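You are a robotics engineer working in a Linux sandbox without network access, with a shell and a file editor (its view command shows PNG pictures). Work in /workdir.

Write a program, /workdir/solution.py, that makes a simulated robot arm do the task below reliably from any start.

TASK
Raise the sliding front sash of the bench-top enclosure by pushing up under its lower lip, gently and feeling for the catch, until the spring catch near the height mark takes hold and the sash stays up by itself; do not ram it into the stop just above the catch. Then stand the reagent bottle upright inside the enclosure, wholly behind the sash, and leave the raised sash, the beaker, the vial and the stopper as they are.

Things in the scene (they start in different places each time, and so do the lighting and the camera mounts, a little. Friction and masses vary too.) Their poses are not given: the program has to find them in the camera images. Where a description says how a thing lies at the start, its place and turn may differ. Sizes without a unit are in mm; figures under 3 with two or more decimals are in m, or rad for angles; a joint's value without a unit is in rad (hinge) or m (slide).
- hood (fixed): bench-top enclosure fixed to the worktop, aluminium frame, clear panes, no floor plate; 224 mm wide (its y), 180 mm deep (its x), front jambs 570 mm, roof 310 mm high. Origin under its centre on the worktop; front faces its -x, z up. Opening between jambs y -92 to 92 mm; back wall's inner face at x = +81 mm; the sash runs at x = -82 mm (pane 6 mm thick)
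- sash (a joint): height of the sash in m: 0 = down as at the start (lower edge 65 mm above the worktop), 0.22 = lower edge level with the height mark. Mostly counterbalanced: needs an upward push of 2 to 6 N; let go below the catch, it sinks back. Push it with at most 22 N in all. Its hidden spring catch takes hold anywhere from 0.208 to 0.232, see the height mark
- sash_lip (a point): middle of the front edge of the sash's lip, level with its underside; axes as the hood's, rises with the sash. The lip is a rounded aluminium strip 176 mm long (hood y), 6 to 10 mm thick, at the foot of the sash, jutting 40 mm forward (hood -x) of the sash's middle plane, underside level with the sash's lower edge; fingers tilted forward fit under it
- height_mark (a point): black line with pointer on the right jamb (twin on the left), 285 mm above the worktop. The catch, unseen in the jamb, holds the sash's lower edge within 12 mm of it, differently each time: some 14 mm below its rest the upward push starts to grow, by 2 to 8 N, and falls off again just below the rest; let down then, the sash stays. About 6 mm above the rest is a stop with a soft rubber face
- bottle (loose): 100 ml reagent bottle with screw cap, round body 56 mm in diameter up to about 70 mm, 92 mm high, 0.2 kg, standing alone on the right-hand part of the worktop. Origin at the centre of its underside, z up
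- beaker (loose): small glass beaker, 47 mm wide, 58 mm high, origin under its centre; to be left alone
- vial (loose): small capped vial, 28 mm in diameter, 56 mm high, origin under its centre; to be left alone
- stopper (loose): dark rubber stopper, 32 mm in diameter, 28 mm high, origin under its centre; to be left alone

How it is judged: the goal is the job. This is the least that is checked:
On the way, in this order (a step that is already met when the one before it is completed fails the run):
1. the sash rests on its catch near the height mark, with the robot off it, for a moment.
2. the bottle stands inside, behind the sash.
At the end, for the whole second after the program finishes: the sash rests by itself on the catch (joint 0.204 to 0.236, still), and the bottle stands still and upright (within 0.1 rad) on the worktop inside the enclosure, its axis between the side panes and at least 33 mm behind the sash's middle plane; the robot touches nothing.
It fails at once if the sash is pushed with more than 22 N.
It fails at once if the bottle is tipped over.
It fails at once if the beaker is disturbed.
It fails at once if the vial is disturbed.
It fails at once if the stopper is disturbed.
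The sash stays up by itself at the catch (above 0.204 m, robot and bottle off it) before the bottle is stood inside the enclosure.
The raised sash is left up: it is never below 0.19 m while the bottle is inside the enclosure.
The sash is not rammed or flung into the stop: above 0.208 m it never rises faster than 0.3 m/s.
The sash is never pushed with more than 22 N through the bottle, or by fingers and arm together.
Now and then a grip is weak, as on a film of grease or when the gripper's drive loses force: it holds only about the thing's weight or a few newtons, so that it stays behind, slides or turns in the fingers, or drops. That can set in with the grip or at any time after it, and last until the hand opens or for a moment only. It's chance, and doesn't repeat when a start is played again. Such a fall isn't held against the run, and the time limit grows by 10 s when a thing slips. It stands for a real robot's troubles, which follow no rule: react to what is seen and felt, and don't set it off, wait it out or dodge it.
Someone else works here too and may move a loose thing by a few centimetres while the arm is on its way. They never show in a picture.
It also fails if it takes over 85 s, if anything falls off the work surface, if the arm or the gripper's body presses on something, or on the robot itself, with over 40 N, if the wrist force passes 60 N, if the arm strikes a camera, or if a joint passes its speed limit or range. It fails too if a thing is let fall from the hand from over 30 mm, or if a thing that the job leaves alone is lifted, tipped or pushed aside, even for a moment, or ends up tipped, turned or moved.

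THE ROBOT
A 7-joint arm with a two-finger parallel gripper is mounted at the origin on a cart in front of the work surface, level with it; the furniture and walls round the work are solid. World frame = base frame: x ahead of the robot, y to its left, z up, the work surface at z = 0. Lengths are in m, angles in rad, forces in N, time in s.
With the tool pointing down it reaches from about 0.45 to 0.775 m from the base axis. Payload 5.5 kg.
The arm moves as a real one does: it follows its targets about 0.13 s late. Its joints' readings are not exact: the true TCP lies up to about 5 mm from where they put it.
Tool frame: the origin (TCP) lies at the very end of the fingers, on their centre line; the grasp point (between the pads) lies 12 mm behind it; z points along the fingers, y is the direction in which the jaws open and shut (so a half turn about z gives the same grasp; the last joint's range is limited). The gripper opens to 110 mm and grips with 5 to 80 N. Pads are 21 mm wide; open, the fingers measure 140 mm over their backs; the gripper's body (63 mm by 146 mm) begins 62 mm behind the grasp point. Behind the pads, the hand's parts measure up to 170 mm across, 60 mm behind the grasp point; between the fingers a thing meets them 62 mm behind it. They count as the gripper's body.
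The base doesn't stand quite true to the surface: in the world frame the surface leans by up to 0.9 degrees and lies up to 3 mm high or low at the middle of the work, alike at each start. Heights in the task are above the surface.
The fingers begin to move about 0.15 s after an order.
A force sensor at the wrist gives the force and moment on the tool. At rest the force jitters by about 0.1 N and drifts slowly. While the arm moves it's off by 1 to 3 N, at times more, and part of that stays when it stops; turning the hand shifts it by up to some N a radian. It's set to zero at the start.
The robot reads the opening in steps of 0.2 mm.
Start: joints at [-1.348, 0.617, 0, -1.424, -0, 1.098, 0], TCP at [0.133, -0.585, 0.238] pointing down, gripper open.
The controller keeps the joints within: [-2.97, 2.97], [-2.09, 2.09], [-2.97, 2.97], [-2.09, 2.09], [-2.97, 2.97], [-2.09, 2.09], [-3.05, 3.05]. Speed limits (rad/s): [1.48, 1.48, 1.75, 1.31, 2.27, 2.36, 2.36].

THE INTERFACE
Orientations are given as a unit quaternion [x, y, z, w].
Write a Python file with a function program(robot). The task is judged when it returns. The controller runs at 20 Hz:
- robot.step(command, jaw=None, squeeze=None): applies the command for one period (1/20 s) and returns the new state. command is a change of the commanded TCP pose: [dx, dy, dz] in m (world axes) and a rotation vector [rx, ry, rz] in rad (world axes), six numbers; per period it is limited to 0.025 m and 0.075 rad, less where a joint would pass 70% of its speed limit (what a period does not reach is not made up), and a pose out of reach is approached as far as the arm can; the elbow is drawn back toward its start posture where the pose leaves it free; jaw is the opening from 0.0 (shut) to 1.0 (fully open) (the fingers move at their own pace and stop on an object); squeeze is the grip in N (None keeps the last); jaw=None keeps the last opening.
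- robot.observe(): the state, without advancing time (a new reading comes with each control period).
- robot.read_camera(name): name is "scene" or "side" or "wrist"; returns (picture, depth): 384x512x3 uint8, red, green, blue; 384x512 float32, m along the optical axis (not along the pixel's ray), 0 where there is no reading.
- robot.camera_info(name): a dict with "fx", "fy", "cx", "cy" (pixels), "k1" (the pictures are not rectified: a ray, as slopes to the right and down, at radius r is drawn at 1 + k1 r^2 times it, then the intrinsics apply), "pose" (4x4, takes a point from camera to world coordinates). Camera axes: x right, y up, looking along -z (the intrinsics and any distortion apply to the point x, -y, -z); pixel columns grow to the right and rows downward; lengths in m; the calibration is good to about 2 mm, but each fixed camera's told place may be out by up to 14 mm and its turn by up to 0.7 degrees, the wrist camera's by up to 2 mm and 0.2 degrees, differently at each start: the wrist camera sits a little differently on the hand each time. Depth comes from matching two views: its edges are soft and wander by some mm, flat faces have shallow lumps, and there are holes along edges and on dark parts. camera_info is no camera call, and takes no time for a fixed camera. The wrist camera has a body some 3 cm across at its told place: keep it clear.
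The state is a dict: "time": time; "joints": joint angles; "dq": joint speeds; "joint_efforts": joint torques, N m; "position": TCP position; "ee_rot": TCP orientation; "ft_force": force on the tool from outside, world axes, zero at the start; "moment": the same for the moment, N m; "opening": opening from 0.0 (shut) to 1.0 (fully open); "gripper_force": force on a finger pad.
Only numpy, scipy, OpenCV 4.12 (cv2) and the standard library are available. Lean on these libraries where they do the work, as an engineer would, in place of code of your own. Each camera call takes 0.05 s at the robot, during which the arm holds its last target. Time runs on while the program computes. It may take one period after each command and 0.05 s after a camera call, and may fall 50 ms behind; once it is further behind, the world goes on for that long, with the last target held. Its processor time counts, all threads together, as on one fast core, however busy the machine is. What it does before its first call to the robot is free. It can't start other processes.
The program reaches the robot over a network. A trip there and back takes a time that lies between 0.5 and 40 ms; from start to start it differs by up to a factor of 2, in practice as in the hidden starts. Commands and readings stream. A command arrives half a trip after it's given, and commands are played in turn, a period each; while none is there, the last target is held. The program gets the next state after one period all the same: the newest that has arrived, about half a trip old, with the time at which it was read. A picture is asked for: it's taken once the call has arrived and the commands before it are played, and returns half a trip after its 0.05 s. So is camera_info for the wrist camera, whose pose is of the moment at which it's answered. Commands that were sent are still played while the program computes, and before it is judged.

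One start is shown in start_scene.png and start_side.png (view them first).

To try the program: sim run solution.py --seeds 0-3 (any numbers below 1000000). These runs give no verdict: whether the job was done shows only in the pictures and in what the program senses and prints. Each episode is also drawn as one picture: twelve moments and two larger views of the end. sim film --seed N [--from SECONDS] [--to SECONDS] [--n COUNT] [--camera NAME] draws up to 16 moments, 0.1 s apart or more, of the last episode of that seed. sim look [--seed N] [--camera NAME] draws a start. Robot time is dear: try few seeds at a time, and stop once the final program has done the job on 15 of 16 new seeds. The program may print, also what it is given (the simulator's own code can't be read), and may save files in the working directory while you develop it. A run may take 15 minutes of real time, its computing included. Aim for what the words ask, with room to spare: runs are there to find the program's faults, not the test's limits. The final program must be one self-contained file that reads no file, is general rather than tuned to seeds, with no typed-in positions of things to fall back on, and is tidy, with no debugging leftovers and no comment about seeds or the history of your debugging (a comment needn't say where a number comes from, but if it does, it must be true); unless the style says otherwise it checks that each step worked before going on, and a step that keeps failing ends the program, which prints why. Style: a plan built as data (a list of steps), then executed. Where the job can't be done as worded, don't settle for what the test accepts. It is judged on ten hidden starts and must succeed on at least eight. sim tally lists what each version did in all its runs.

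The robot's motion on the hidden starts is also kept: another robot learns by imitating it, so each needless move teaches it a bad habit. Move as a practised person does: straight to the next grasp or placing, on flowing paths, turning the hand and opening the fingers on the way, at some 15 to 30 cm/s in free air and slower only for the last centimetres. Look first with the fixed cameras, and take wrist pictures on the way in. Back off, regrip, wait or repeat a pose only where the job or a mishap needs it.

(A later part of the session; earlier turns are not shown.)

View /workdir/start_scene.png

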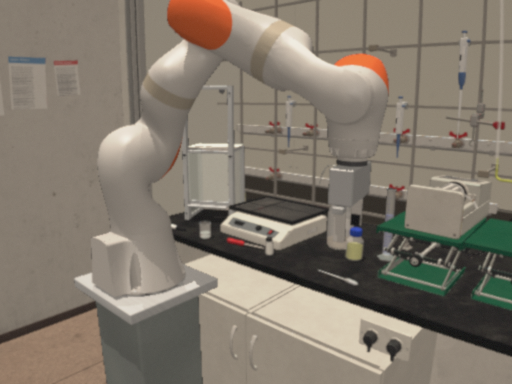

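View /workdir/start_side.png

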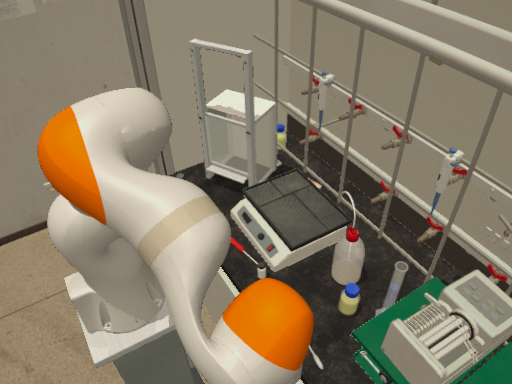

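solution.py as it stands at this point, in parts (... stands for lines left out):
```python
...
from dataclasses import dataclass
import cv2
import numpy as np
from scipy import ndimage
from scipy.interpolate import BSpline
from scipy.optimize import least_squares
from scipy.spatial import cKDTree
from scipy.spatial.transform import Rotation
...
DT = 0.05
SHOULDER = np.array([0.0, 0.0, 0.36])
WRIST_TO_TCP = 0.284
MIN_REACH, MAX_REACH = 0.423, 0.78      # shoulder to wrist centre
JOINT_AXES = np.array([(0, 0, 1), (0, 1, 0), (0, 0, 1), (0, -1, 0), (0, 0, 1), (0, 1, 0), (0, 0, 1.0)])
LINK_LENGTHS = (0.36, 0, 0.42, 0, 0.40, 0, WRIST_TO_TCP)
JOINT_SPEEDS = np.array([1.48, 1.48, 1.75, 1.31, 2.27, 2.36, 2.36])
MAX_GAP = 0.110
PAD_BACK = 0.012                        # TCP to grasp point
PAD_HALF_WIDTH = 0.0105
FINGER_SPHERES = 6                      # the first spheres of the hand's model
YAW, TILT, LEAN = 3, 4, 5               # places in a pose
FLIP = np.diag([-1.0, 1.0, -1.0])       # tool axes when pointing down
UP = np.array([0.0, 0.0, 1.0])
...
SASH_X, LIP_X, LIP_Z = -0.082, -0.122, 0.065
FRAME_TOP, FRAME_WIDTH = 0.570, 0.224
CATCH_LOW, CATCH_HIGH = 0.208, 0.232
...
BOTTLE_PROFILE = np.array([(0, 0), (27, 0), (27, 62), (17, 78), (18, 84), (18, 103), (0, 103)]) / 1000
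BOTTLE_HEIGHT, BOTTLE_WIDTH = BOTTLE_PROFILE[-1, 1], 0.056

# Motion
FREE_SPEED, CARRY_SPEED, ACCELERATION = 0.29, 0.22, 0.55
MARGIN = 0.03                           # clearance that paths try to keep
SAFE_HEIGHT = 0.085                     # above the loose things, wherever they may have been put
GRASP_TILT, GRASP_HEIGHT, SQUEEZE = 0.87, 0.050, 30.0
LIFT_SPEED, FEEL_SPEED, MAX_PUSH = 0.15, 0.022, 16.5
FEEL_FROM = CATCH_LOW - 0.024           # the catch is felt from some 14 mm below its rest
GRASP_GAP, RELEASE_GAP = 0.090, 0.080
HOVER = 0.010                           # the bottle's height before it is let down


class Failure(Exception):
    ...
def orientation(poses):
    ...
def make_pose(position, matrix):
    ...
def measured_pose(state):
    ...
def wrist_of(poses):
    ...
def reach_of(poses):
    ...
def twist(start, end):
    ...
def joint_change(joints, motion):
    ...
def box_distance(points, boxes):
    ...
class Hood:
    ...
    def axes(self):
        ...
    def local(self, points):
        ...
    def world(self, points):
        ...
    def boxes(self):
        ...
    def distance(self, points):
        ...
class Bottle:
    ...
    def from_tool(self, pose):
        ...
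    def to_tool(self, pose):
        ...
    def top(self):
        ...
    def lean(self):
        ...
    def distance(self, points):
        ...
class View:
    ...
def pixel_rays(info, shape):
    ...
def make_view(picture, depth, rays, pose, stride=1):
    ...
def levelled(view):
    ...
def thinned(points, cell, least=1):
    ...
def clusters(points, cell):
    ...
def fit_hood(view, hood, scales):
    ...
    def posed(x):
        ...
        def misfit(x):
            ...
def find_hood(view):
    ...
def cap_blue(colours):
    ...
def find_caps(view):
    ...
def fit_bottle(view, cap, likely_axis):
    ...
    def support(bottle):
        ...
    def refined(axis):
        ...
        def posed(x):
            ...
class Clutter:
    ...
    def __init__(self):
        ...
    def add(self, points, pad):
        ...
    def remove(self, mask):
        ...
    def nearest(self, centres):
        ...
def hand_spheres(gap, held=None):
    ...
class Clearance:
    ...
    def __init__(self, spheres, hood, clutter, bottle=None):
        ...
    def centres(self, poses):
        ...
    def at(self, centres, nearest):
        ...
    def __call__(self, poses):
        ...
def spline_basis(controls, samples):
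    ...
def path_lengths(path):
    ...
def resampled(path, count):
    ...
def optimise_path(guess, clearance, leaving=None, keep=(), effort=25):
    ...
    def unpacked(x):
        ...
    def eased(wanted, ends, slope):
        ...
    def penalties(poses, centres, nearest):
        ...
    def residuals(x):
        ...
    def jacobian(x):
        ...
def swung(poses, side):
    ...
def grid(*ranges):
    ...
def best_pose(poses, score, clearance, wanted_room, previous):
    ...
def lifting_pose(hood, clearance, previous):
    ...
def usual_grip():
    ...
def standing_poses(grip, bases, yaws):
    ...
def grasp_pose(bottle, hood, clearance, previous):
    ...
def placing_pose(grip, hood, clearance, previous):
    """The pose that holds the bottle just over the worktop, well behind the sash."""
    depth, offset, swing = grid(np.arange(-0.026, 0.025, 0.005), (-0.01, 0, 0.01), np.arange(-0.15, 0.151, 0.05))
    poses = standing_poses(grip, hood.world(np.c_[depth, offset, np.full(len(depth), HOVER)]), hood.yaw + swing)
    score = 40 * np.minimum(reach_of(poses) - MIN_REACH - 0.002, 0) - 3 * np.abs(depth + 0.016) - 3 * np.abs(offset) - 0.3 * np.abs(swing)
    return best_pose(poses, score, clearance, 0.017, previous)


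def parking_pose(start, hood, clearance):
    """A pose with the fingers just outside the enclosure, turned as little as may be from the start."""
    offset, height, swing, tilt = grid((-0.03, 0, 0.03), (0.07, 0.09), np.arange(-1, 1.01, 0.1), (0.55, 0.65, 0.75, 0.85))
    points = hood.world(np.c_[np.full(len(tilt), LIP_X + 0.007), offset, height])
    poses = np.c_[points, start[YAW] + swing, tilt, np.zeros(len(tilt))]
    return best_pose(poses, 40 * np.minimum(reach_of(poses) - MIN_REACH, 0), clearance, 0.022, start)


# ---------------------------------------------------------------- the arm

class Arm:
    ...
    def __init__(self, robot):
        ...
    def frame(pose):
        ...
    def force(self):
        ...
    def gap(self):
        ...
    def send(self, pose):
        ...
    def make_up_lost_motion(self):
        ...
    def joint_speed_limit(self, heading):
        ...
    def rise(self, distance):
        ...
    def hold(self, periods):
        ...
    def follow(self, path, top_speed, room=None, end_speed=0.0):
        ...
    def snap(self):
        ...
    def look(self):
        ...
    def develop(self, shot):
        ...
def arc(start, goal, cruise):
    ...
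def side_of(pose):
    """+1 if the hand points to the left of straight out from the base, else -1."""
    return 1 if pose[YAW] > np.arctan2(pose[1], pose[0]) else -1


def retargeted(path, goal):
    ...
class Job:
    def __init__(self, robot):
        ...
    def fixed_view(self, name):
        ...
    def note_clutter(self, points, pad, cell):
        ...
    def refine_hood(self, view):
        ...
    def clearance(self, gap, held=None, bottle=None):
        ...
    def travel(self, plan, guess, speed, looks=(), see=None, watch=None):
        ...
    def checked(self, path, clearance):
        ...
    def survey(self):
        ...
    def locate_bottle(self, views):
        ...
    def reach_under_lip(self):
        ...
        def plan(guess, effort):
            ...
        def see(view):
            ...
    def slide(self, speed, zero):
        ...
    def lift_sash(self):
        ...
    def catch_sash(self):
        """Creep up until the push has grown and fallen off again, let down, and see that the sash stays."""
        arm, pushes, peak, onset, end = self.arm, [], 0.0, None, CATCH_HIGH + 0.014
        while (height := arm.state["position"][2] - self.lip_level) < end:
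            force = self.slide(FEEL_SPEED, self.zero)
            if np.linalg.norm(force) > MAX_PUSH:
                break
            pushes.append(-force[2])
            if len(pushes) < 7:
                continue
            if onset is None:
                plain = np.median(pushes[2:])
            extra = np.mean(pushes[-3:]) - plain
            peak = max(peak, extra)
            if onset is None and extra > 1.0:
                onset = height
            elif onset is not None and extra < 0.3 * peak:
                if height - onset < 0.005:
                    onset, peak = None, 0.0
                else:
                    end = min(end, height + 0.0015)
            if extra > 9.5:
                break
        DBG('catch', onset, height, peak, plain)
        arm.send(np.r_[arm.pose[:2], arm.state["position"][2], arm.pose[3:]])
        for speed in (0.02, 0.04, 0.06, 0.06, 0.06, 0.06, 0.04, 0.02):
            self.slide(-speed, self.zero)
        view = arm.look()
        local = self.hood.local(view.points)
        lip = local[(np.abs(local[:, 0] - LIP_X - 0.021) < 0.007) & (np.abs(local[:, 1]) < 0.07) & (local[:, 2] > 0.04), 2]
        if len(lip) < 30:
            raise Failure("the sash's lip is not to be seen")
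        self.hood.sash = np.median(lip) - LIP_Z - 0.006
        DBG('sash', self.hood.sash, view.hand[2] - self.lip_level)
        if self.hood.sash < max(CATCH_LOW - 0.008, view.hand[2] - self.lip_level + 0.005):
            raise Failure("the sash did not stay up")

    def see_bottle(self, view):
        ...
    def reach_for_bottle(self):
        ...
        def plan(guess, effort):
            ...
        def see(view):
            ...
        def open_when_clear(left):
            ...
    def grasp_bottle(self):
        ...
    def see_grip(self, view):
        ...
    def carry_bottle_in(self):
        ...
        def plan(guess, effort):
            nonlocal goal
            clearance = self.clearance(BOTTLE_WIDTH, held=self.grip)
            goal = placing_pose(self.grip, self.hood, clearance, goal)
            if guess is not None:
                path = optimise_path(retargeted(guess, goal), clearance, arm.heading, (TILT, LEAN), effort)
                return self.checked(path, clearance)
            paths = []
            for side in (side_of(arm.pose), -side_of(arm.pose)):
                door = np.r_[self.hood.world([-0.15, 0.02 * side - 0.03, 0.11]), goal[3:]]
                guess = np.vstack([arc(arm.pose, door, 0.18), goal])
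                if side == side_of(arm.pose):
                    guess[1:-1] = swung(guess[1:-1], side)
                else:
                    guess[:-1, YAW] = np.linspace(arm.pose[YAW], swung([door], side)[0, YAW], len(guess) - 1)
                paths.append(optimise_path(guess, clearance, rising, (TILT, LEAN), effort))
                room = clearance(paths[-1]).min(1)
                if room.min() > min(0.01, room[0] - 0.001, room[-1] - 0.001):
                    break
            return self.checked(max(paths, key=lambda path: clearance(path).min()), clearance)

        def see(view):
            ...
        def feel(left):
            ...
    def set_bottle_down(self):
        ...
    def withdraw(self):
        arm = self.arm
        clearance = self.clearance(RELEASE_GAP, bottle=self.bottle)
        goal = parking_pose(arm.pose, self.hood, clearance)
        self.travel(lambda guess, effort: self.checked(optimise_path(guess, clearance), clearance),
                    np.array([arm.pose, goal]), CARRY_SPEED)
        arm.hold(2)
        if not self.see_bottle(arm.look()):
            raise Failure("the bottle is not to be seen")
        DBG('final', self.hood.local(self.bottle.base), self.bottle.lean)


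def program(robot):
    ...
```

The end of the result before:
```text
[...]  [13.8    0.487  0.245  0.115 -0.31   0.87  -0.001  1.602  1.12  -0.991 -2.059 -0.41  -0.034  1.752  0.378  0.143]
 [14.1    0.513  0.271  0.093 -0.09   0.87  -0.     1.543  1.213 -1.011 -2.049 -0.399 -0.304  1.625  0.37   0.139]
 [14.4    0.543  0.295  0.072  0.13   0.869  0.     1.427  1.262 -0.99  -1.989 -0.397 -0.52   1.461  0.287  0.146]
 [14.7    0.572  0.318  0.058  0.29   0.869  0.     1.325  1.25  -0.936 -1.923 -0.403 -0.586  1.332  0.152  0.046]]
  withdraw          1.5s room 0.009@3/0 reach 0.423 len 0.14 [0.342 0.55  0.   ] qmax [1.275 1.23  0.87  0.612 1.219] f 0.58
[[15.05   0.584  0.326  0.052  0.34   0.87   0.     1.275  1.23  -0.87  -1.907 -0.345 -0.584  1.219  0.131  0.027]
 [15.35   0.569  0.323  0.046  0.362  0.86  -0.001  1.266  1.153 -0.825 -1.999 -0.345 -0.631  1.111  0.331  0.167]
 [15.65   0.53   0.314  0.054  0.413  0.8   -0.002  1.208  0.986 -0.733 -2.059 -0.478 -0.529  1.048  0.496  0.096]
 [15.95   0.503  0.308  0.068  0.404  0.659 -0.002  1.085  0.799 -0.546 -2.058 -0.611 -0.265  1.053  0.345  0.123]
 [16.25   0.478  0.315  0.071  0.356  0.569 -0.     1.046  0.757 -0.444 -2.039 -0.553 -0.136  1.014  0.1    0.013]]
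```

```bash
cd /workdir; python3 - <<'E'
s=open('base.py').read()
s=s.replace('''def parking_pose(start, hood, clearance):
    """A pose with the fingers just outside the enclosure, turned as little as may be from the start."""
    offset, height, swing, tilt = grid((-0.03, 0, 0.03), (0.07, 0.09), np.arange(-1, 1.01, 0.1), (0.55, 0.65, 0.75, 0.85))
    points = hood.world(np.c_[np.full(len(tilt), LIP_X + 0.007), offset, height])
    poses = np.c_[points, start[YAW] + swing, tilt''','''def parking_pose(start, side, hood, clearance):
    """A pose with the fingers just outside the enclosure, turned as little as may be from the start."""
    offset, height, swing, tilt = grid((-0.03, 0, 0.03), (0.06, 0.08), np.arange(0, 1.01, 0.1), (0.55, 0.65, 0.75, 0.85))
    points = hood.world(np.c_[np.full(len(tilt), -0.105), offset, height])
    poses = np.c_[points, start[YAW] + side * swing, tilt''').replace("clearance, 0.022, start)","clearance, 0.018, start)")
open('base.py','w').write(s)
s=open('job.py').read()
s=s.replace("parking_pose(arm.pose, self.hood","parking_pose(arm.pose, self.entry_side, self.hood")
s=s.replace('''"""+1 if the hand points to the left of straight out from the base, else -1."""
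    return 1 if pose[YAW] > np.arctan2(pose[1], pose[0]) else -1''','''"""+1 if the hand points well to the left of straight out from the base, else -1."""
    return 1 if pose[YAW] > np.arctan2(pose[1], pose[0]) + 0.3 else -1''')
s=s.replace('''            paths = []
''','''            options = []
''').replace('''                paths.append(optimise_path(guess, clearance, rising, (TILT, LEAN), effort))
                room = clearance(paths[-1]).min(1)
''','''                path = optimise_path(guess, clearance, rising, (TILT, LEAN), effort)
                room = clearance(path).min(1)
                options.append((room.min(), side, path))
''').replace('''            return self.checked(max(paths, key=lambda path: clearance(path).min()), clearance)''','''            _, self.entry_side, path = max(options)
            return self.checked(path, clearance)''')
open('job.py','w').write(s)
E
cat base.py job.py > solution.py; sim run dev.py --seeds 0; python3 show.py 2
```

View /workdir/a.png

View /workdir/b.png

```text
seed 0: stopped at 9.50 s: the program stopped with an error, or used up its computing time (9.5 s, 0.23 s of it while the program computed)
  peaks (forces smoothed over 0.04 s; joint_speed as a share of its limit): {'wrist_N': 15.84, 'joint_speed': 0.58}
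  printed:
    Traceback (most recent call last):
      File "/workdir/dev.py", line 31, in program
        try: G['program'](r)
             ~~~~~~~~~~~~^^^
      File "solution.py", line 1008, in program
        step()
        ~~~~^^
      File "solution.py", line 865, in catch_sash
        raise Failure("the sash did not stay up")
    sol.Failure: the sash did not stay up
    saved 2
seed 0 drawn, picture: /workdir/pics/film_17_0.png
1 run
0.00 dbg cpu 0.000 ('survey',)
0.00 fit_hood cpu 0.020 (array([0.5903, 0.3286, 0.0014, 0.354 , 0.    ]), 461)
0.00 dbg cpu 0.000 ('reach_under_lip',)
0.00 lifting_pose cpu 0.012 [0.4663 0.336  0.0289 0.354  0.584  0.    ]
0.00 path cpu 0.216 len 1.069 room 0.0040@119/4 reach 0.4229 [0.4663 0.336  0.0289 0.354  0.584  0.    ]
2.09 fit_hood cpu 0.000 (array([0.5903, 0.3286, 0.0014, 0.354 , 0.    ]), 0)
3.66 fit_hood cpu 0.032 (array([0.5957, 0.3271, 0.0031, 0.3457, 0.    ]), 391)
3.71 lifting_pose cpu 0.021 [0.4719 0.3356 0.0318 0.3457 0.612  0.    ]
3.71 path cpu 0.116 len 0.218 room 0.0037@119/4 reach 0.4229 [0.4719 0.3356 0.0318 0.3457 0.612  0.    ]
4.53 fit_hood cpu 0.024 (array([0.596 , 0.3268, 0.0037, 0.3545, 0.    ]), 366)
4.58 lifting_pose cpu 0.022 [0.4721 0.3343 0.0325 0.3545 0.612  0.    ]
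4.58 path cpu 0.064 len 0.089 room 0.0300@119/3 reach 0.4228 [0.4721 0.3343 0.0325 0.3545 0.612  0.    ]
5.47 dbg cpu 0.000 ('lift_sash',)
7.47 dbg cpu 0.000 ('touched', True, np.float64(0.0139778775487414))
7.47 dbg cpu 0.000 ('catch_sash',)
8.97 dbg cpu 0.000 ('catch', np.float64(0.20773305647134513), np.float64(0.2126821603517471), np.float64(9.759471720785372), np.float64(4.963731877077439))
9.43 dbg cpu 0.000 ('sash', np.float64(0.19930055904191263), np.float64(0.20005190902131073))
```

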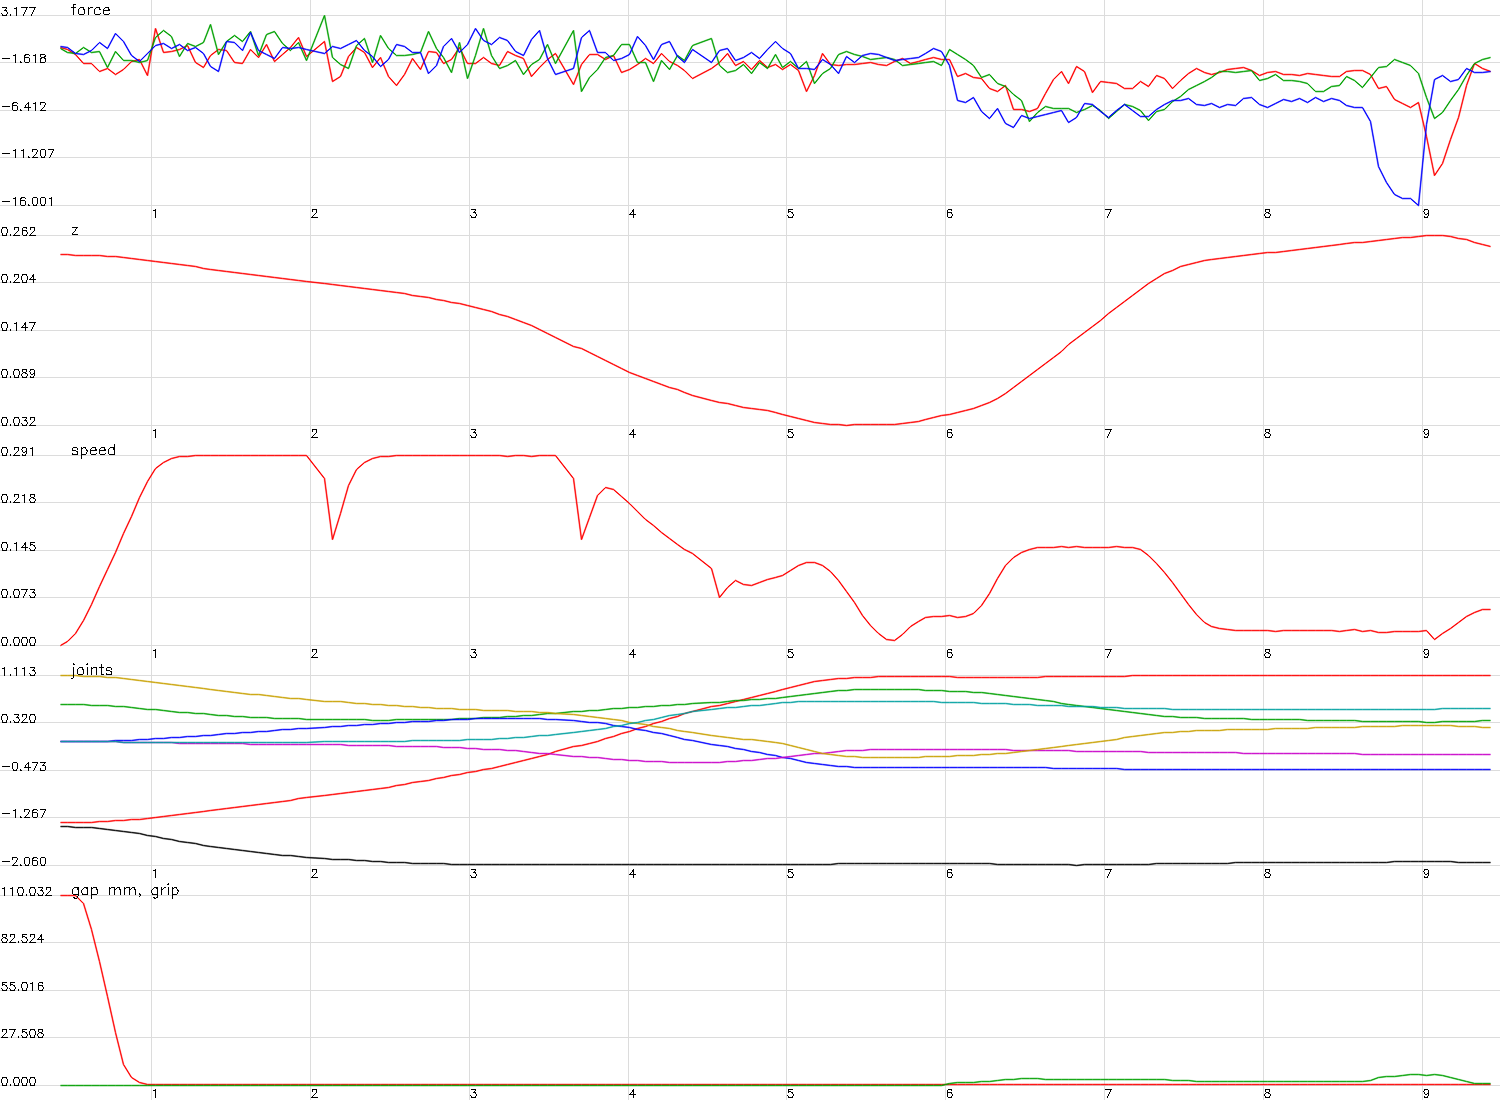

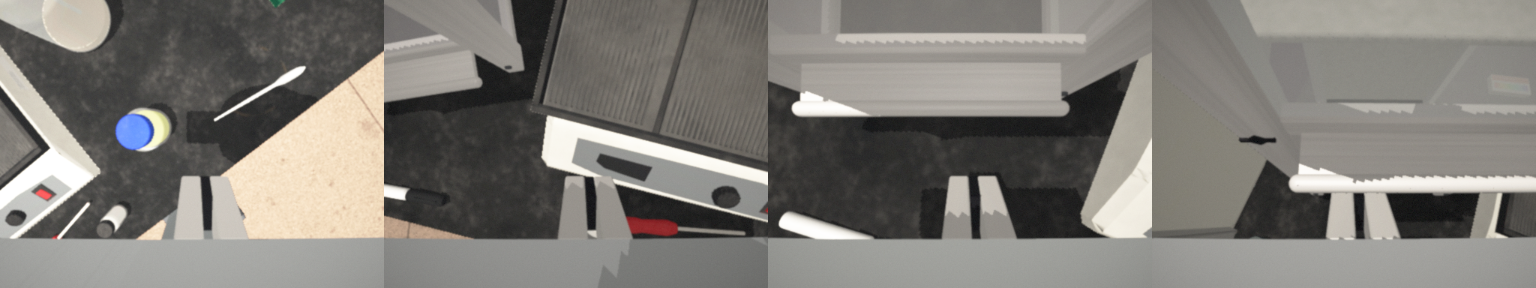

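```bash
cd /workdir; python3 - <<'E'
s=open('job.py').read()
s=s.replace('''            force = self.slide(FEEL_SPEED, self.zero)
''','''            force = self.slide(np.interp(pushes[-1] if pushes else 0, [8, 13], [FEEL_SPEED, 0.009]), self.zero)
''').replace('''            if extra > 9.5:
                break
''','')
open('job.py','w').write(s)
E
sed -i 's/0.15, 0.022, 16.5/0.15, 0.022, 17.0/' base.py; cat base.py job.py > solution.py; wc -l solution.py; sim run dev.py --seeds 0; python3 show.py 3
```

View /workdir/a.png

View /workdir/b.png

```text
1006 solution.py
seed 0: ran (23.45 s, 0.53 s of it while the program computed)
  peaks (forces smoothed over 0.04 s; joint_speed as a share of its limit): {'wrist_N': 17.14, 'joint_speed': 0.58}
  printed:
    saved 3
seed 0 drawn, picture: /workdir/pics/film_18_0.png
1 run
0.00 dbg cpu 0.000 ('survey',)
0.00 fit_hood cpu 0.031 (array([0.5903, 0.3286, 0.0014, 0.354 , 0.    ]), 461)
0.00 dbg cpu 0.000 ('reach_under_lip',)
0.00 lifting_pose cpu 0.028 [0.4663 0.336  0.0289 0.354  0.584  0.    ]
0.00 path cpu 0.252 len 1.069 room 0.0040@119/4 reach 0.4229 [0.4663 0.336  0.0289 0.354  0.584  0.    ]
2.03 fit_hood cpu 0.000 (array([0.5903, 0.3286, 0.0014, 0.354 , 0.    ]), 0)
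3.60 fit_hood cpu 0.016 (array([0.5963, 0.3268, 0.0031, 0.3406, 0.    ]), 425)
3.65 lifting_pose cpu 0.010 [0.4725 0.336  0.0318 0.3406 0.612  0.    ]
3.65 path cpu 0.068 len 0.219 room 0.0037@119/4 reach 0.4229 [0.4725 0.336  0.0318 0.3406 0.612  0.    ]
4.47 fit_hood cpu 0.016 (array([0.5959, 0.3269, 0.0038, 0.3546, 0.    ]), 363)
4.52 lifting_pose cpu 0.022 [0.472  0.3343 0.0325 0.3546 0.612  0.    ]
4.52 path cpu 0.096 len 0.085 room 0.0300@119/3 reach 0.4228 [0.472  0.3343 0.0325 0.3546 0.612  0.    ]
5.32 dbg cpu 0.000 ('lift_sash',)
7.32 dbg cpu 0.000 ('touched', True, np.float64(0.013956806459274891))
7.32 dbg cpu 0.000 ('catch_sash',)
9.37 dbg cpu 0.000 ('catch', np.float64(0.20777616436560659), np.float64(0.22094153001537314), np.float64(8.292724971180988), np.float64(4.09262627803235))
9.82 dbg cpu 0.000 ('sash', np.float64(0.22228835557080773), np.float64(0.20741780901433643))
9.82 dbg cpu 0.000 ('reach_for_bottle',)
9.82 grasp_pose cpu 0.004 [ 0.4275 -0.298   0.0423 -1.693   0.87   -0.    ]
9.82 path cpu 0.232 len 0.714 room -0.0037@0/26 reach 0.4230 [ 0.4275 -0.298   0.0423 -1.693   0.87    0.    ]
11.82 fit_bottle cpu 0.020 (array([ 0.4374, -0.271 , -0.0043,  0.0136, -0.0321,  0.9994]), np.int64(356))
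11.88 grasp_pose cpu 0.008 [ 0.4358 -0.2829  0.0379 -1.9086  0.87   -0.    ]
11.88 path cpu 0.088 len 0.304 room 0.0083@119/19 reach 0.4305 [ 0.4358 -0.2829  0.0379 -1.9086  0.87    0.    ]
12.54 fit_bottle cpu 0.016 (array([ 0.4399, -0.2724, -0.0037,  0.0147,  0.0024,  0.9999]), np.int64(364))
12.59 grasp_pose cpu 0.006 [ 0.438  -0.2807  0.0386 -1.9525  0.87   -0.    ]
12.59 path cpu 0.092 len 0.123 room 0.0098@119/19 reach 0.4816 [ 0.438  -0.2807  0.0386 -1.9525  0.87    0.    ]
13.05 fit_bottle cpu 0.012 (array([ 0.4406, -0.2712, -0.0026,  0.0225,  0.0023,  0.9997]), np.int64(287))
13.10 grasp_pose cpu 0.010 [ 0.4396 -0.2795  0.0397 -1.949   0.87   -0.    ]
13.10 path cpu 0.092 len 0.038 room 0.0089@119/21 reach 0.5336 [ 0.4396 -0.2795  0.0397 -1.949   0.87    0.    ]
13.75 dbg cpu 0.000 ('grasp_bottle',)
14.10 dbg cpu 0.000 ('carry_bottle_in',)
14.10 path cpu 0.488 len 0.837 room 0.0089@0/21 reach 0.4229 [0.5895 0.3245 0.056  0.3546 0.87   0.    ]
14.41 fit_bottle cpu 0.028 (array([ 0.4414, -0.2713, -0.0026,  0.0235, -0.0006,  0.9997]), np.int64(324))
14.41 dbg cpu 0.000 ('grip', array([0.0001, 0.001 , 0.0002]), array([ 0.0055,  0.022 , -0.0061]))
14.41 fit_hood cpu 0.000 (array([0.5959, 0.3269, 0.0038, 0.3546, 0.2223]), 0)
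15.22 fit_bottle cpu 0.020 (array([ 0.4456, -0.225 ,  0.0904,  0.026 ,  0.0055,  0.9996]), np.int64(332))
15.22 dbg cpu 0.000 ('grip', array([ 0.0001,  0.0001, -0.0001]), array([ 0.0007,  0.0032, -0.0007]))
15.22 fit_hood cpu 0.004 (array([0.5959, 0.3269, 0.0038, 0.3546, 0.2223]), 0)
16.24 fit_bottle cpu 0.024 (array([ 0.4899, -0.0402,  0.1482,  0.0158,  0.0198,  0.9997]), np.int64(349))
16.24 dbg cpu 0.000 ('grip', array([-0.0001, -0.    , -0.0001]), array([ 0.001 , -0.0021, -0.0013]))
16.24 fit_hood cpu 0.000 (array([0.5959, 0.3269, 0.0038, 0.3546, 0.2223]), 0)
17.21 fit_bottle cpu 0.016 (array([0.4734, 0.1518, 0.1312, 0.01  , 0.0256, 0.9996]), np.int64(214))
17.21 dbg cpu 0.000 ('grip', array([0.    , 0.0002, 0.0001]), array([-0.0014,  0.0032,  0.0017]))
17.21 fit_hood cpu 0.012 (array([0.5964, 0.3321, 0.0033, 0.3286, 0.2223]), 233)
17.26 path cpu 0.068 len 0.255 room 0.0151@110/8 reach 0.4230 [ 0.5895  0.3299  0.0556  0.2786  0.861  -0.0403]
17.82 fit_bottle cpu 0.028 (array([ 0.4851,  0.2478,  0.082 , -0.0019,  0.0167,  0.9999]), np.int64(164))
17.82 dbg cpu 0.000 ('grip', array([-0.    , -0.0001,  0.    ]), array([-0.0001, -0.001 ,  0.0001]))
17.82 fit_hood cpu 0.016 (array([0.5977, 0.3251, 0.0036, 0.3526, 0.2223]), 387)
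17.88 path cpu 0.068 len 0.147 room 0.0155@105/8 reach 0.4229 [ 0.5908  0.3227  0.056   0.3026  0.8612 -0.0388]
18.59 fit_bottle cpu 0.024 (array([0.5329, 0.2821, 0.0364, 0.002 , 0.0029, 1.    ]), np.int64(106))
18.59 dbg cpu 0.000 ('grip', array([-0.0001, -0.0001,  0.0001]), array([-0.0013, -0.0014,  0.0014]))
18.59 fit_hood cpu 0.028 (array([0.5979, 0.324 , 0.0042, 0.3591, 0.2223]), 377)
18.64 path cpu 0.128 len 0.060 room 0.0160@105/17 reach 0.4371 [ 0.591   0.3216  0.0566  0.3091  0.8632 -0.0367]
19.49 dbg cpu 0.000 ('set_bottle_down',)
20.14 dbg cpu 0.000 ('down', np.float64(-0.009215487750873816))
20.44 dbg cpu 0.000 ('withdraw',)
20.44 path cpu 0.228 len 0.136 room 0.0073@119/3 reach 0.4229 [0.489  0.3152 0.0642 0.3091 0.65   0.    ]
21.94 fit_bottle cpu 0.016 (array([ 0.585 ,  0.3197,  0.0052, -0.0494, -0.0002,  0.9988]), np.int64(198))
21.94 dbg cpu 0.000 ('final', array([-0.0183,  0.0022,  0.0009]), np.float64(0.0))
```

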